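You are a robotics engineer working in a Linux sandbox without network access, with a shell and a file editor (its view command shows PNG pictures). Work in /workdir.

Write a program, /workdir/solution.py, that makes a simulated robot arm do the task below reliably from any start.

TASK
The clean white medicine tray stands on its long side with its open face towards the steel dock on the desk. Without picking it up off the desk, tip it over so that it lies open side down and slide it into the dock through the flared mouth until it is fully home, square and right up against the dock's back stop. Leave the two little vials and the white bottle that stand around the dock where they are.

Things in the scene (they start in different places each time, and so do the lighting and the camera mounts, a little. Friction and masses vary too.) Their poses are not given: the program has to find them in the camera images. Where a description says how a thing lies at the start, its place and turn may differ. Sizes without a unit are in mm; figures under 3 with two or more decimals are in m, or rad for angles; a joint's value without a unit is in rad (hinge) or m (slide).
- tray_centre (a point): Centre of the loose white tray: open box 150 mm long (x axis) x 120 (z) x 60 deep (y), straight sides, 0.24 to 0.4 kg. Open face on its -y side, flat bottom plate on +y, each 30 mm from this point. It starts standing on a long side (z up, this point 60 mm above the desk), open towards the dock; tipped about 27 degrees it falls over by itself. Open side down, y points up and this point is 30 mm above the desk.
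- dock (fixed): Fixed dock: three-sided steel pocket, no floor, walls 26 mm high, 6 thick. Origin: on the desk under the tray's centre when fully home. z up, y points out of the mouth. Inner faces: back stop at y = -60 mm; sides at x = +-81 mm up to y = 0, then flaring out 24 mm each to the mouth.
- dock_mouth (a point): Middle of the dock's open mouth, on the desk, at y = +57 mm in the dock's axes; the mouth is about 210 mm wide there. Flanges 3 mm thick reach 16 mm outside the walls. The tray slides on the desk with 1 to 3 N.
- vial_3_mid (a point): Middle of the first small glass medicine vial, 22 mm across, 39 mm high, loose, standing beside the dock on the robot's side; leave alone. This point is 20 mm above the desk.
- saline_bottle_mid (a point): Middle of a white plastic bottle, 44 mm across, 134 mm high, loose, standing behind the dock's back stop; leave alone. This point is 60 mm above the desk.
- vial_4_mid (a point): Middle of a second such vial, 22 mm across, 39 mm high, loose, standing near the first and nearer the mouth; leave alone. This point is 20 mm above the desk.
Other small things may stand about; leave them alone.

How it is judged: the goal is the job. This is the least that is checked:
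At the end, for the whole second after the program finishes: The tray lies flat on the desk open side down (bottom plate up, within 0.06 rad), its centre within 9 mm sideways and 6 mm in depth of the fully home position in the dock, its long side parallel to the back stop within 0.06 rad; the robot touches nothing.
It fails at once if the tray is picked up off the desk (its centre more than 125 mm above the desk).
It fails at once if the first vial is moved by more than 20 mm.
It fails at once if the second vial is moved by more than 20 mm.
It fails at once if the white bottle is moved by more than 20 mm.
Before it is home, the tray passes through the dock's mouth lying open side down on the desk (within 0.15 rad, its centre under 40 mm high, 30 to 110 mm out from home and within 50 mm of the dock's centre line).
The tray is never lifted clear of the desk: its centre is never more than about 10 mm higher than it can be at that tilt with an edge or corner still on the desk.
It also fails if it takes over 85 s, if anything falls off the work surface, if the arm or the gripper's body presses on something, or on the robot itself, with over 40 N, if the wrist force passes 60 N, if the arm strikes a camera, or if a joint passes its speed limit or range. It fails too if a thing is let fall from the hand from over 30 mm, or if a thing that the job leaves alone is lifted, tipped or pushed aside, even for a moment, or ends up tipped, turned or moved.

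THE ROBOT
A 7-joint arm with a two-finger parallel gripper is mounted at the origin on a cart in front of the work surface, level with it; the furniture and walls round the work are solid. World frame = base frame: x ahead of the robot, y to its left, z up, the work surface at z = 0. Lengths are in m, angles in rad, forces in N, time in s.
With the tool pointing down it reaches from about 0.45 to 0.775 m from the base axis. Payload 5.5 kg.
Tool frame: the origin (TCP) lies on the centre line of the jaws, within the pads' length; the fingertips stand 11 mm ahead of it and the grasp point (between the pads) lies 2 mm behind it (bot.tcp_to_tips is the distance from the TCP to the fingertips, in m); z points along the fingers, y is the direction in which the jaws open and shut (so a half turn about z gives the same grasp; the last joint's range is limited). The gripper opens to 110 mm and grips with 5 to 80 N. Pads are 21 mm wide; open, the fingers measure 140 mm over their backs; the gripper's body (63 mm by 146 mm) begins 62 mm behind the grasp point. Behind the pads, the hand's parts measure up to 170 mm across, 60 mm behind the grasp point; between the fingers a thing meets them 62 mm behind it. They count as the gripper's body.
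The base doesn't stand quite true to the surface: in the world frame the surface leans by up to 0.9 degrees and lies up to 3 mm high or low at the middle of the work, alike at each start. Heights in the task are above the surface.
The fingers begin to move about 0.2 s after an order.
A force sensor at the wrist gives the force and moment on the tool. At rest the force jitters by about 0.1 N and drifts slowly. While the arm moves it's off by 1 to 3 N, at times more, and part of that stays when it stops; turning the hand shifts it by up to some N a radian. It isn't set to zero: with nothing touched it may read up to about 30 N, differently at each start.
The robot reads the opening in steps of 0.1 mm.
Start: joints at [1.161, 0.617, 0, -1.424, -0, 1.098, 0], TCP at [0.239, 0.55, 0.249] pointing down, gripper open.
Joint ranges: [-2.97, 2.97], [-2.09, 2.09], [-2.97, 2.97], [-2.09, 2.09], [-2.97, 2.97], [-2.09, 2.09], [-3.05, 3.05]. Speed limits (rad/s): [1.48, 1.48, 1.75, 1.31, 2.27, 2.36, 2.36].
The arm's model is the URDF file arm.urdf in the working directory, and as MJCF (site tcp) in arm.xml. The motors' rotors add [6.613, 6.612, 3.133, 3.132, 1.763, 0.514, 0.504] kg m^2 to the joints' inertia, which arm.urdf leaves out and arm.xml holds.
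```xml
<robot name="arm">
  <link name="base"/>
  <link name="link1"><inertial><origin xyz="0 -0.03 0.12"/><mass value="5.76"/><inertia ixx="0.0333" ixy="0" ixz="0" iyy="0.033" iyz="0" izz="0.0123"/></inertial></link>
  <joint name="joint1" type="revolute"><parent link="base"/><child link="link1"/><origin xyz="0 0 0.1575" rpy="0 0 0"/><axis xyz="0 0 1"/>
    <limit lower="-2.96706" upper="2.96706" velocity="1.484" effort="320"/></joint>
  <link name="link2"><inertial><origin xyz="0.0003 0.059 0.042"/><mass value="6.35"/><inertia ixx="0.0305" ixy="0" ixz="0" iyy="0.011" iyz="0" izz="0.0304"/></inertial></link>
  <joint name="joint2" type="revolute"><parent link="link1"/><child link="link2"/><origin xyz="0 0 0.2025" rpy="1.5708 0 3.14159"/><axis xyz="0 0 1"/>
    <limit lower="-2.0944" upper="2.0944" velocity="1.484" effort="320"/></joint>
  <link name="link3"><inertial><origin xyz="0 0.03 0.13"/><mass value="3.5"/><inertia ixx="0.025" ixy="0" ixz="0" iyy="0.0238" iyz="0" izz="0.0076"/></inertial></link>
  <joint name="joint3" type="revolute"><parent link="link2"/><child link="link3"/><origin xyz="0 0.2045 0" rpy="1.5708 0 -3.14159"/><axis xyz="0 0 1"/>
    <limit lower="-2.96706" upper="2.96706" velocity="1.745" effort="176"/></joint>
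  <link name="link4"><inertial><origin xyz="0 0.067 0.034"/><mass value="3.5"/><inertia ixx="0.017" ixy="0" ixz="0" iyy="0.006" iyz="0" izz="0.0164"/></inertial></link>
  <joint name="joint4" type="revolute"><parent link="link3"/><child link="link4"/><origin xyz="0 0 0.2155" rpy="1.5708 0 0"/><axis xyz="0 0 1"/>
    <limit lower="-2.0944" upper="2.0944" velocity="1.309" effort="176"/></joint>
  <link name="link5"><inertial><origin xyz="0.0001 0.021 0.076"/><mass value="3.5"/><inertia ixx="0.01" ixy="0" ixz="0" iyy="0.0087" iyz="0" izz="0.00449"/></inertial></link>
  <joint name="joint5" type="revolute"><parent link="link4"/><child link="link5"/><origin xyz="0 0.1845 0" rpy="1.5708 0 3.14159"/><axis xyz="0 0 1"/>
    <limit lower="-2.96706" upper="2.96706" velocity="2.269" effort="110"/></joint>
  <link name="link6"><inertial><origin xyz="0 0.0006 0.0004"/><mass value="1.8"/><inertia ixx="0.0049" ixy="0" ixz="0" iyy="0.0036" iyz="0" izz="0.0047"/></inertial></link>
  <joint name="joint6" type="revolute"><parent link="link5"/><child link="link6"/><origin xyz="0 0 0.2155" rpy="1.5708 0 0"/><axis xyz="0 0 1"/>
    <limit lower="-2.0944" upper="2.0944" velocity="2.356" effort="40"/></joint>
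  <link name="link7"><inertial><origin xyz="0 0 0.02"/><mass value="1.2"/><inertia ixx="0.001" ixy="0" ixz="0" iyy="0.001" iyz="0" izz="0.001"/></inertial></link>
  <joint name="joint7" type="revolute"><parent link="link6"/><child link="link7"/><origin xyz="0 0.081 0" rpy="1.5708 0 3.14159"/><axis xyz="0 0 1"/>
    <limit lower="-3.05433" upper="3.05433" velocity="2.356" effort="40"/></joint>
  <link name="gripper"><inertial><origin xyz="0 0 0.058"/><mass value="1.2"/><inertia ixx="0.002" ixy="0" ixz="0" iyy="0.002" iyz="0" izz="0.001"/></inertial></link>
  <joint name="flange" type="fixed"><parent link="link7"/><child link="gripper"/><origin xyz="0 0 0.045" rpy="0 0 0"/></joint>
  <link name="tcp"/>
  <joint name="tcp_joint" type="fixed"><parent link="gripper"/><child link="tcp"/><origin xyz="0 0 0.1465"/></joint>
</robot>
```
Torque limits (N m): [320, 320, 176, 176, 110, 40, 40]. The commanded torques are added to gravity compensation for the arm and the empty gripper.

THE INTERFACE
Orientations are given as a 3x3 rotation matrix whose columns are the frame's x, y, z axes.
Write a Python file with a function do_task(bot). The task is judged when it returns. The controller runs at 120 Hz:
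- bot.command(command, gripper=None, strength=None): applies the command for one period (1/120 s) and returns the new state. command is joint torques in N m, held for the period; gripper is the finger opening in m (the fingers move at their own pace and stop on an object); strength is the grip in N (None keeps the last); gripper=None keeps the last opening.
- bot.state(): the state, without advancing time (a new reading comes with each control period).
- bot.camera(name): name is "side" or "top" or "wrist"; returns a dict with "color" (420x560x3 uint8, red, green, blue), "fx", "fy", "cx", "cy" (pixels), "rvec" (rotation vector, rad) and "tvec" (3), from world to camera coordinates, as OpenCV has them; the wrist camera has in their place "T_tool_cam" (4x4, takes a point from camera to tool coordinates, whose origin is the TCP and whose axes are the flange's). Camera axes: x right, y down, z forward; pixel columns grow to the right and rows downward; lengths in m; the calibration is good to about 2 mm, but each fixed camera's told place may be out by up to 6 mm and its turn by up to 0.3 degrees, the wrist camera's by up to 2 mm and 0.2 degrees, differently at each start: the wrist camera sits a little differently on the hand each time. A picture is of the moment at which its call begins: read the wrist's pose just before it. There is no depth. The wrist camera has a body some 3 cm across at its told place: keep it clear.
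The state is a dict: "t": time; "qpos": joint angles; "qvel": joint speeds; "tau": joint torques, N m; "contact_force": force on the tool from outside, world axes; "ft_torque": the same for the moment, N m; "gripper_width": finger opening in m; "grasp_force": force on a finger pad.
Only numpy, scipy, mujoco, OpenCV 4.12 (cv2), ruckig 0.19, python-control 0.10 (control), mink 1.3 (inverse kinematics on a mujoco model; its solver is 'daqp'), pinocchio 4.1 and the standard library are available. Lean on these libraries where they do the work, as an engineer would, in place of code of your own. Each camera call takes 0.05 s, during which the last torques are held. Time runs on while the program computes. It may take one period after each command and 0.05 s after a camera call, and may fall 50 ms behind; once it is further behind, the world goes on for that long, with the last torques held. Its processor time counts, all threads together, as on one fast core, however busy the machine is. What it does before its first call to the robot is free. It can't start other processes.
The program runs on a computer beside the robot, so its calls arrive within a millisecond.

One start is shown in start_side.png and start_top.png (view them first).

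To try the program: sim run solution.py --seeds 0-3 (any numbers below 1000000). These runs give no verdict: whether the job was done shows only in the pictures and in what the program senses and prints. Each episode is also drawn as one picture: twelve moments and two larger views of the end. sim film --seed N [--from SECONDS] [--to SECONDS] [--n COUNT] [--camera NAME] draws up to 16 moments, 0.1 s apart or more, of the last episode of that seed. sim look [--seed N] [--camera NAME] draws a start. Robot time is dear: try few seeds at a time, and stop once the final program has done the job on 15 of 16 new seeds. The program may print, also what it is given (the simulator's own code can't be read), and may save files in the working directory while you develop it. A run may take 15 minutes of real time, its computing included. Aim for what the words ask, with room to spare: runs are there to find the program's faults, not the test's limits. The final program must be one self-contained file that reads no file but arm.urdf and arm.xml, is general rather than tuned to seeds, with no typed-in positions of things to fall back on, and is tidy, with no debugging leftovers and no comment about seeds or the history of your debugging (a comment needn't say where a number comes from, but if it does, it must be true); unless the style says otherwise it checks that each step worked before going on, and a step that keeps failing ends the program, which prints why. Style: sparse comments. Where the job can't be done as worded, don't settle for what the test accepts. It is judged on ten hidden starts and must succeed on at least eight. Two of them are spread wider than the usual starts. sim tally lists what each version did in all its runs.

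```bash
cd /workdir; ls -la; cat arm.xml; sim --help; nproc
```

View /workdir/start_side.png

View /workdir/start_top.png

```text
total 764
drwxr-xr-x  3 agent agent   4096 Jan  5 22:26 .
drwxr-xr-x 23 root  root    4096 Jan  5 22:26 ..
-rw-r--r--  1 agent agent   3287 Jan  1  1970 arm.urdf
-rw-r--r--  1 agent agent   2241 Jan  1  1970 arm.xml
drwxr-xr-x  2 agent agent   4096 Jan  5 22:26 pics
-rw-r--r--  1 agent agent 398341 Jan  1  1970 start_side.png
-rw-r--r--  1 agent agent 360345 Jan  1  1970 start_top.png
<mujoco model="arm">
  <compiler angle="radian" eulerseq="XYZ"/>
  <worldbody>
    <body name="link1" pos="0 0 0.1575" euler="0 0 0">
      <joint name="joint1" axis="0 0 1" range="-2.96706 2.96706" armature="6.61"/>
      <inertial pos="0 -0.03 0.12" mass="5.76" fullinertia="0.0333 0.033 0.0123 0 0 0"/>
      <body name="link2" pos="0 0 0.2025" euler="1.5708 0 3.14159">
        <joint name="joint2" axis="0 0 1" range="-2.0944 2.0944" armature="6.61"/>
        <inertial pos="0.0003 0.059 0.042" mass="6.35" fullinertia="0.0305 0.011 0.0304 0 0 0"/>
        <body name="link3" pos="0 0.2045 0" euler="1.5708 0 -3.14159">
          <joint name="joint3" axis="0 0 1" range="-2.96706 2.96706" armature="3.13"/>
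          <inertial pos="0 0.03 0.13" mass="3.5" fullinertia="0.025 0.0238 0.0076 0 0 0"/>
          <body name="link4" pos="0 0 0.2155" euler="1.5708 0 0">
            <joint name="joint4" axis="0 0 1" range="-2.0944 2.0944" armature="3.13"/>
            <inertial pos="0 0.067 0.034" mass="3.5" fullinertia="0.017 0.006 0.0164 0 0 0"/>
            <body name="link5" pos="0 0.1845 0" euler="1.5708 0 3.14159">
              <joint name="joint5" axis="0 0 1" range="-2.96706 2.96706" armature="1.76"/>
              <inertial pos="0.0001 0.021 0.076" mass="3.5" fullinertia="0.01 0.0087 0.00449 0 0 0"/>
              <body name="link6" pos="0 0 0.2155" euler="1.5708 0 0">
                <joint name="joint6" axis="0 0 1" range="-2.0944 2.0944" armature="0.514"/>
                <inertial pos="0 0.0006 0.0004" mass="1.8" fullinertia="0.0049 0.0036 0.0047 0 0 0"/>
                <body name="link7" pos="0 0.081 0" euler="1.5708 0 3.14159">
                  <joint name="joint7" axis="0 0 1" range="-3.05433 3.05433" armature="0.504"/>
                  <inertial pos="0 0 0.02" mass="1.2" fullinertia="0.001 0.001 0.001 0 0 0"/>
                  <body name="gripper" pos="0 0 0.045" euler="0 0 0">
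                    <inertial pos="0 0 0.058" mass="1.2" diaginertia="0.002 0.002 0.001"/>
                    <site name="tcp" pos="0 0 0.1465"/>
                  </body>
                </body>
              </body>
            </body>
          </body>
        </body>
      </body>
    </body>
  </worldbody>
</mujoco>usage: sim [-h] {run,look,film,tally} ...

positional arguments:
  {run,look,film,tally}

options:
  -h, --help            show this help message and exit
4
```

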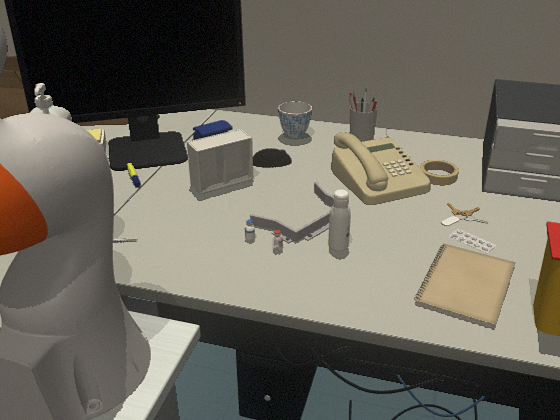

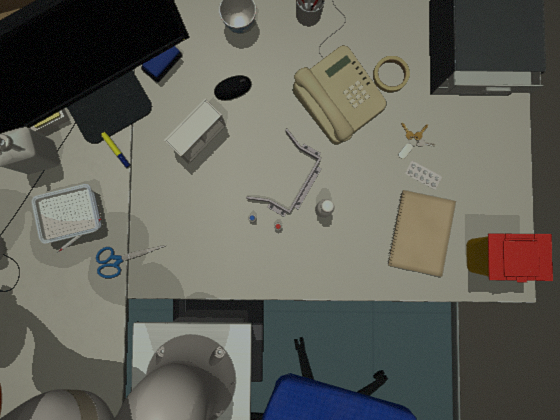

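```bash
cd /workdir; sim run -h; sim look -h; sim film -h; for s in 1 2 3 4 5 6; do sim look --seed $s; done; ls pics; sim tally
```

```text
usage: sim run [-h] [--seeds SEEDS] [--film] program

positional arguments:
  program

options:
  -h, --help     show this help message and exit
  --seeds SEEDS
  --film
usage: sim look [-h] [--seed SEED] [--camera CAMERA]

options:
  -h, --help       show this help message and exit
  --seed SEED
  --camera CAMERA
usage: sim film [-h] [--seed SEED] [--from START] [--to STOP] [--n N]
                [--camera CAMERA]

options:
  -h, --help       show this help message and exit
  --seed SEED
  --from START
  --to STOP
  --n N
  --camera CAMERA
picture: /workdir/pics/look_1.png
picture: /workdir/pics/look_2.png
picture: /workdir/pics/look_3.png
picture: /workdir/pics/look_4.png
picture: /workdir/pics/look_5.png
picture: /workdir/pics/look_6.png
look_1.png
look_2.png
look_3.png
look_4.png
look_5.png
look_6.png
no runs yet
```

View /workdir/pics/look_1.png

```bash
cd /workdir; python3 -c "
import cv2
print(cv2.imread('pics/look_1.png').shape)"; python3 -c "import matplotlib, mujoco; print(mujoco.__version__)"
```

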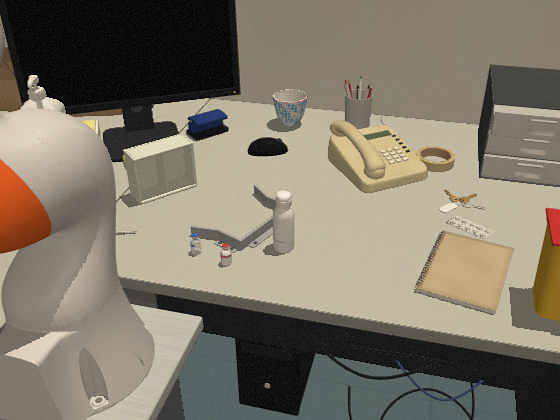

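```text
(420, 560, 3)
3.10.0
```

```bash
cd /workdir; mkdir -p dev; for s in $(seq 1 12); do sim look --seed $s --camera top >/dev/null; ls pics | tail -0; cp $(ls -t pics/* | head -1) dev/top_$s.png;  sim look --seed $s --camera side >/dev/null; cp $(ls -t pics/* | head -1) dev/side_$s.png; done; sim look --seed 1 --camera wrist; python3 -c "
import cv2,numpy as np
for c,sl in (('top',np.s_[30:300,60:400]),('side',np.s_[60:330,60:400])):
  I=[cv2.resize(cv2.imread(f'dev/{c}_{s}.png')[sl],None,fx=1.4,fy=1.4) for s in range(1,13)]
  cv2.imwrite(f'dev/m_{c}.png',np.vstack([np.hstack(I[i:i+4]) for i in (0,4,8)]))
"
```

View /workdir/dev/m_top.png

View /workdir/dev/m_side.png

```text
picture: /workdir/pics/look_31.png
```

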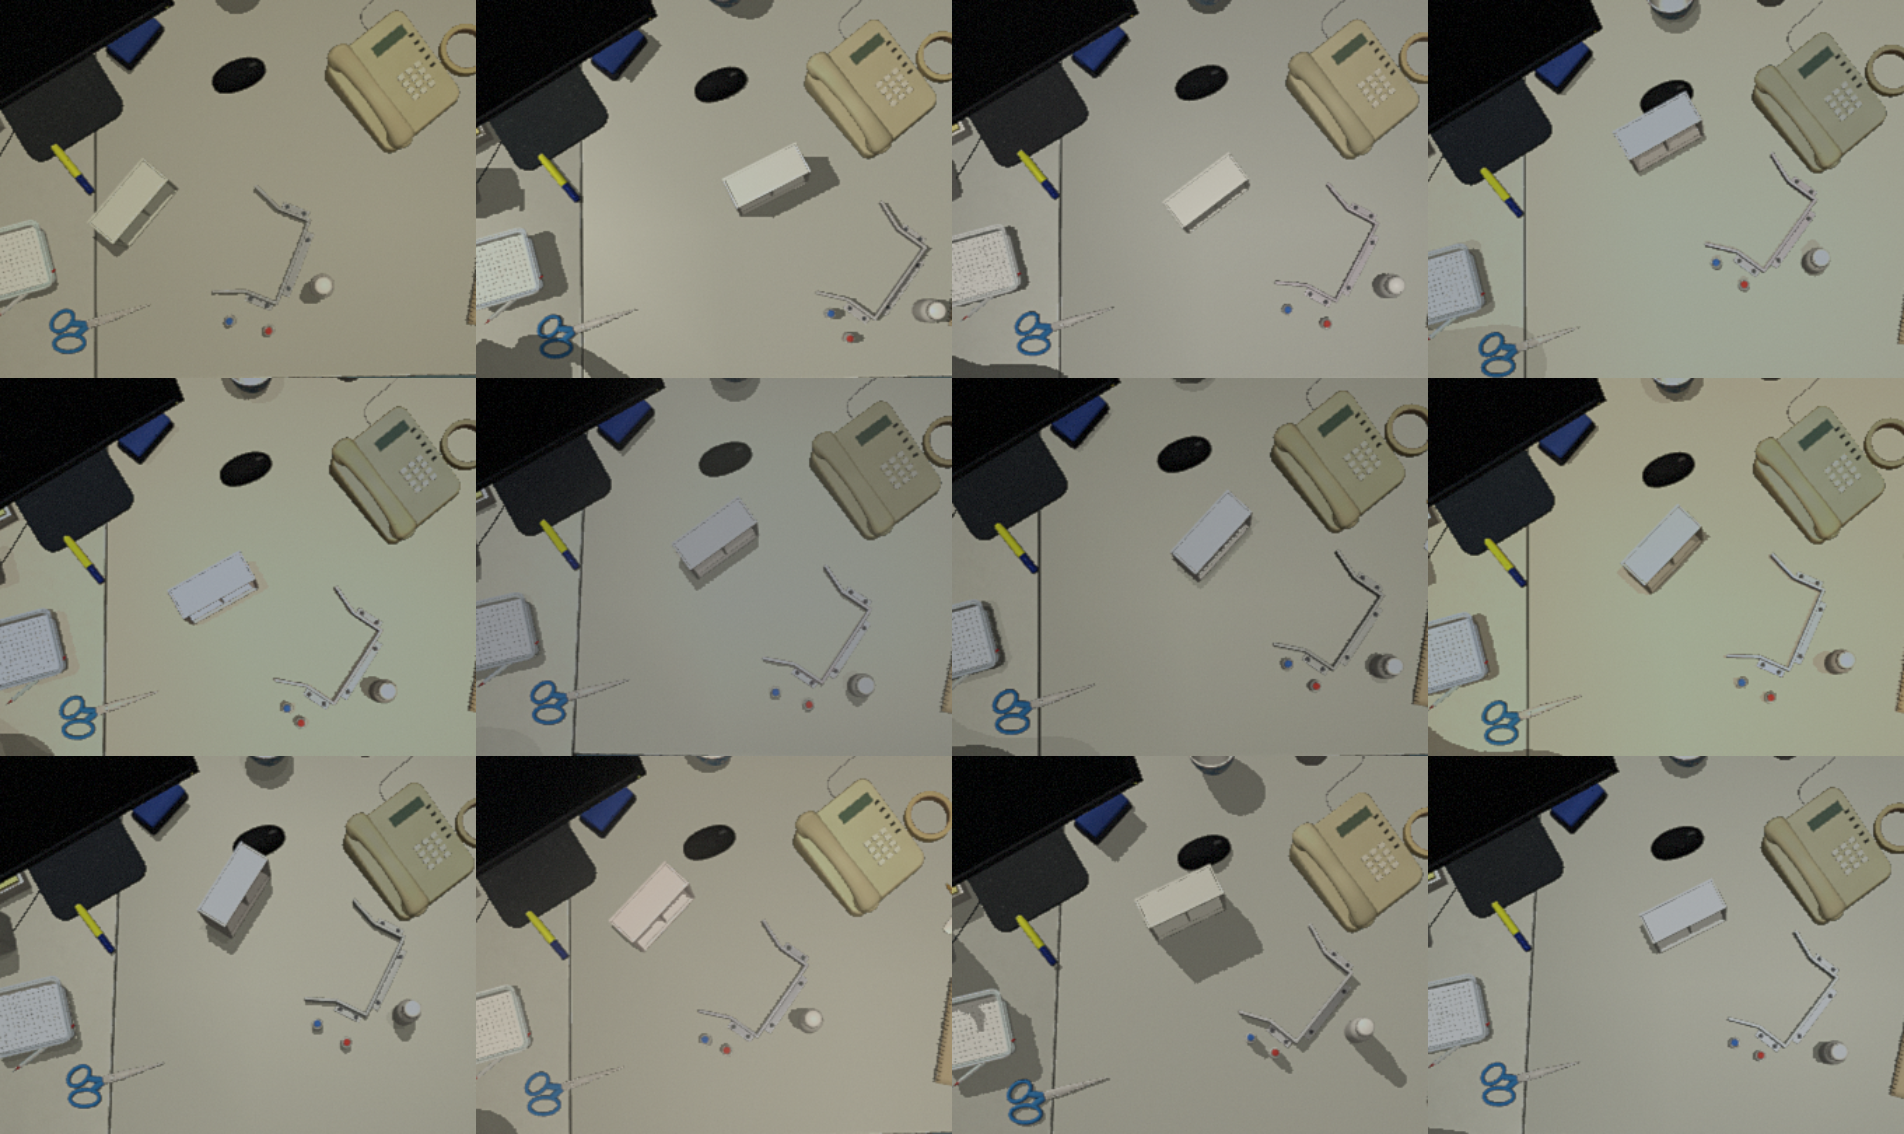

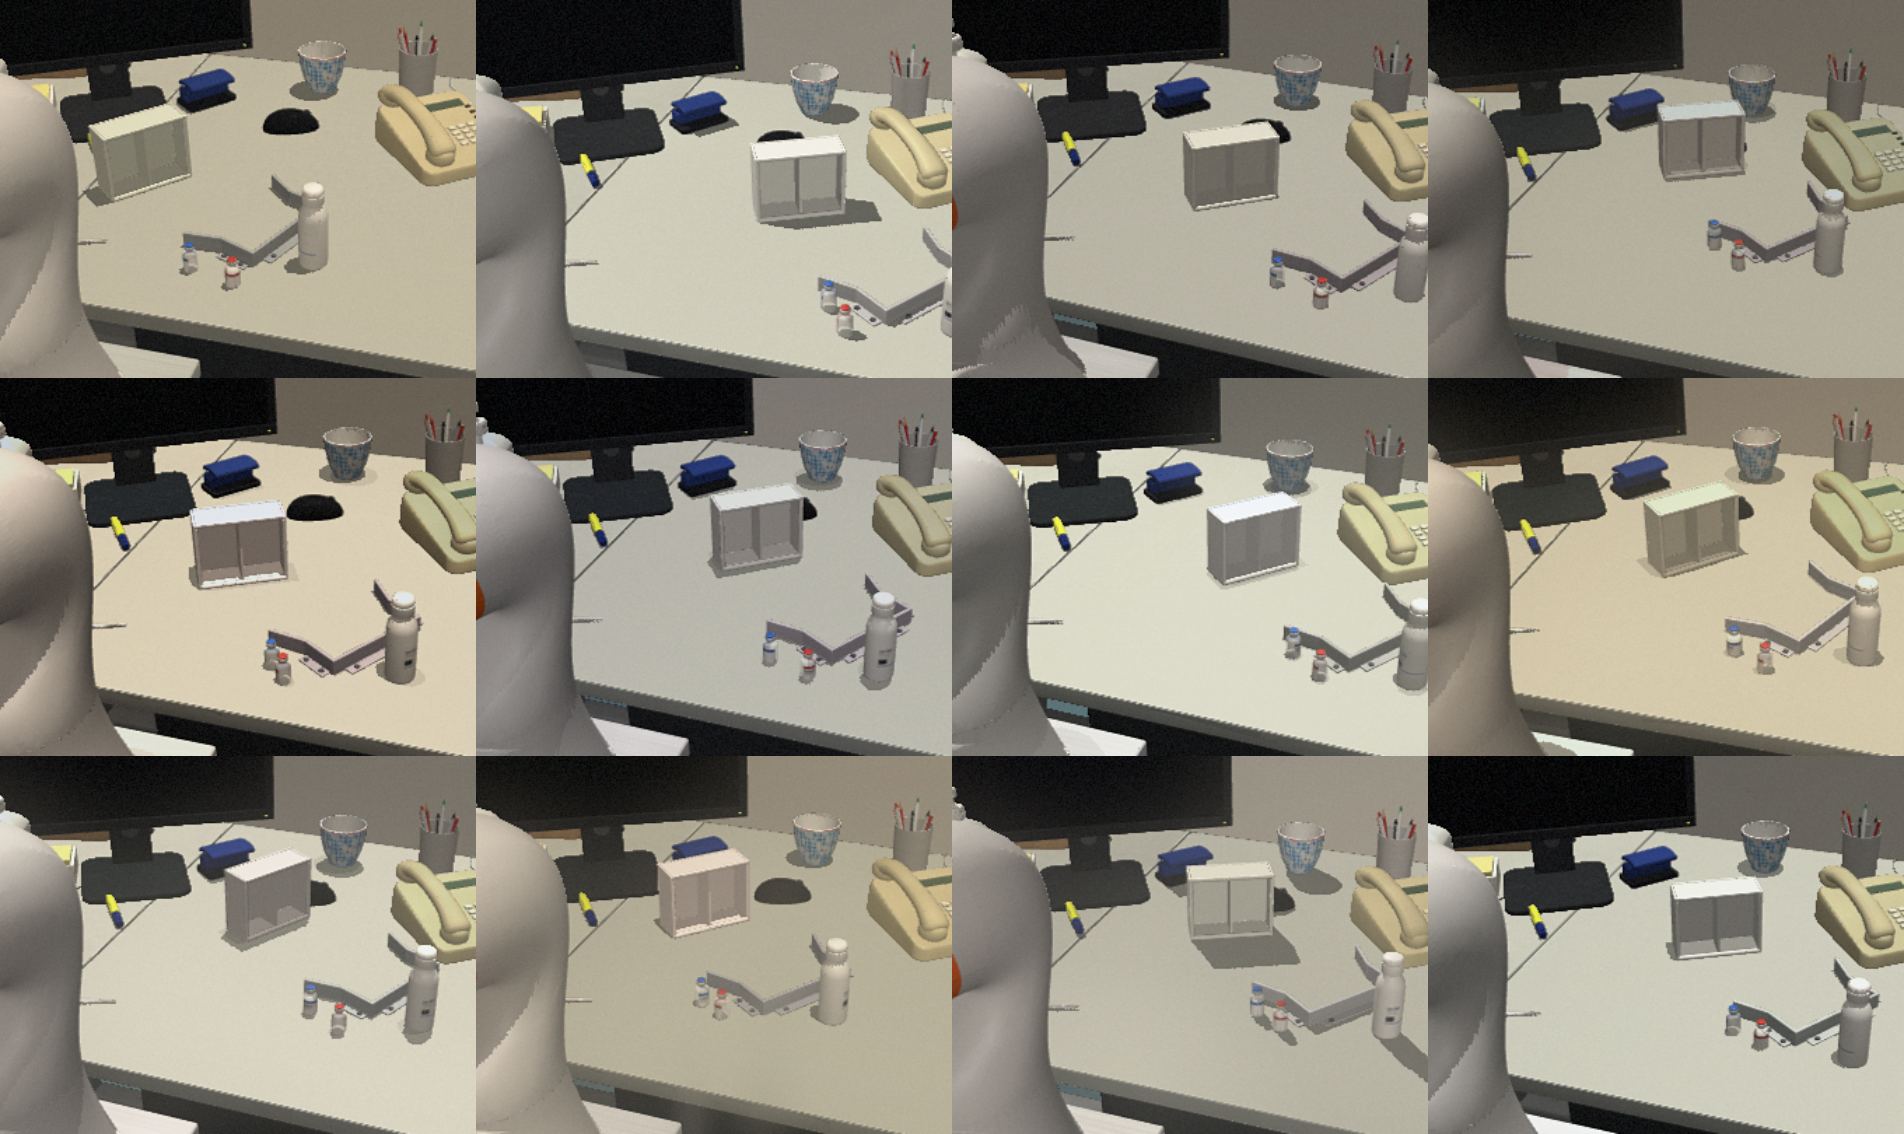

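View /workdir/pics/look_31.png

```bash
cd /workdir; mkdir -p dev/data; cat > dev/probe.py <<'E'
import pickle, os, time, numpy as np
def do_task(bot):
    s=bot.state()
    d={n:bot.camera(n) for n in ("top","side","wrist")}
    d['state']=s
    name=f"/workdir/dev/data/p_{time.time():.3f}.pkl"
    pickle.dump(d,open(name,'wb'))
    np.set_printoptions(precision=4,suppress=True)
    print(name,s, bot.tcp_to_tips, [a for a in dir(bot) if not a.startswith('_')])
    for n in ("top","side","wrist"): print(n,{k:v for k,v in d[n].items() if k!='color'})
E
sim run dev/probe.py --seeds 1-2; ls dev/data
```

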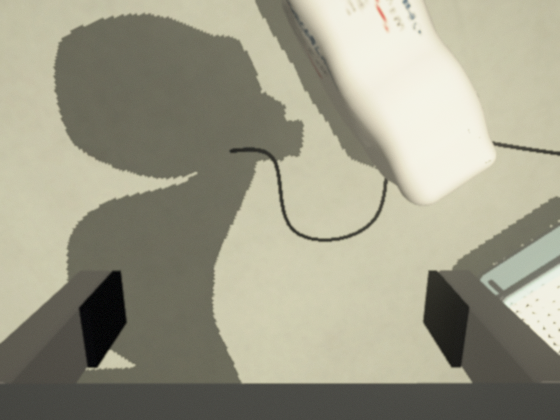

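```text
seed 1: ran (1.45 s)
  peaks (forces smoothed over 0.04 s; joint_speed as a share of its limit): {'wrist_N': 0.45, 'joint_speed': 0.01}
  printed:
    /workdir/dev/data/p_1799188693.459.pkl {'t': 0.0, 'qpos': array([ 1.161 ,  0.6179,  0.    , -1.4248,  0.    ,  1.0983, -0.    ]), 'qvel': array([-0.001 , -0.0001,  0.0012,  0.0009,  0.0007,  0.0009,  0.0005]), 'tau': array([ -0.5418, -60.6224,  -0.7564,  24.5206,  -0.6526,   0.0439,
             0.0071]), 'contact_force': array([ 0.537 , -4.0113, -1.7434]), 'ft_torque': array([ 0.0052, -0.0295,  0.0524]), 'grasp_force': 0.0, 'gripper_width': 0.11054800000000001} 0.011 ['IKError', 'camera', 'command', 'state', 'tcp_to_tips']
    top {'fx': 511.95671444196944, 'fy': 511.95671444196944, 'cx': 273.34205540588357, 'cy': 206.47553629500237, 'rvec': array([ 2.1659, -2.2087,  0.0547]), 'tvec': array([-0.1949,  0.4615,  1.3476])}
    side {'fx': 608.218144679743, 'fy': 608.218144679743, 'cx': 279.30463176586727, 'cy': 203.63449529167912, 'rvec': array([ 1.7593, -1.3768,  0.7274]), 'tvec': array([-0.3363,  0.262 ,  1.0193])}
    wrist {'fx': 416.16907988835817, 'fy': 416.16907988835817, 'cx': 277.6583090283226, 'cy': 211.67198972985386, 'T_tool_cam': array([[-0.0012,  0.9601,  0.2798, -0.0711],
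           [-1.    , -0.0009, -0.0014,  0.0006],
           [-0.0011, -0.2798,  0.9601, -0.1259],
           [ 0.    ,  0.    ,  0.    ,  1.    ]])}
seed 2: ran (1.45 s)
  peaks (forces smoothed over 0.04 s; joint_speed as a share of its limit): {'wrist_N': 0.45, 'joint_speed': 0.01}
  printed:
    /workdir/dev/data/p_1799188693.413.pkl {'t': 0.0, 'qpos': array([ 1.161 ,  0.6179,  0.    , -1.4248, -0.    ,  1.0983,  0.    ]), 'qvel': array([ 0.0007,  0.0004,  0.0007, -0.0008,  0.0005,  0.0003,  0.0001]), 'tau': array([ -0.543 , -60.6296,  -0.7682,  24.5111,  -0.6574,   0.0414,
            -0.0013]), 'contact_force': array([-0.168 , -1.3931, -5.8311]), 'ft_torque': array([-0.0314, -0.0747,  0.0174]), 'grasp_force': 0.0, 'gripper_width': 0.11054800000000001} 0.011 ['IKError', 'camera', 'command', 'state', 'tcp_to_tips']
    top {'fx': 511.95671444196944, 'fy': 511.95671444196944, 'cx': 273.34205540588357, 'cy': 206.47553629500237, 'rvec': array([ 2.1384, -2.204 ,  0.0668]), 'tvec': array([-0.1842,  0.4813,  1.3691])}
    side {'fx': 608.218144679743, 'fy': 608.218144679743, 'cx': 279.30463176586727, 'cy': 203.63449529167912, 'rvec': array([ 1.7397, -1.3355,  0.7192]), 'tvec': array([-0.3134,  0.2926,  1.0141])}
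    wrist {'fx': 416.16907988835817, 'fy': 416.16907988835817, 'cx': 277.6583090283226, 'cy': 211.67198972985386, 'T_tool_cam': array([[-0.0012,  0.9601,  0.2798, -0.0711],
           [-1.    , -0.0009, -0.0014,  0.0006],
           [-0.0011, -0.2798,  0.9601, -0.1259],
           [ 0.    ,  0.    ,  0.    ,  1.    ]])}
2 run
p_1799188693.413.pkl
p_1799188693.459.pkl
```

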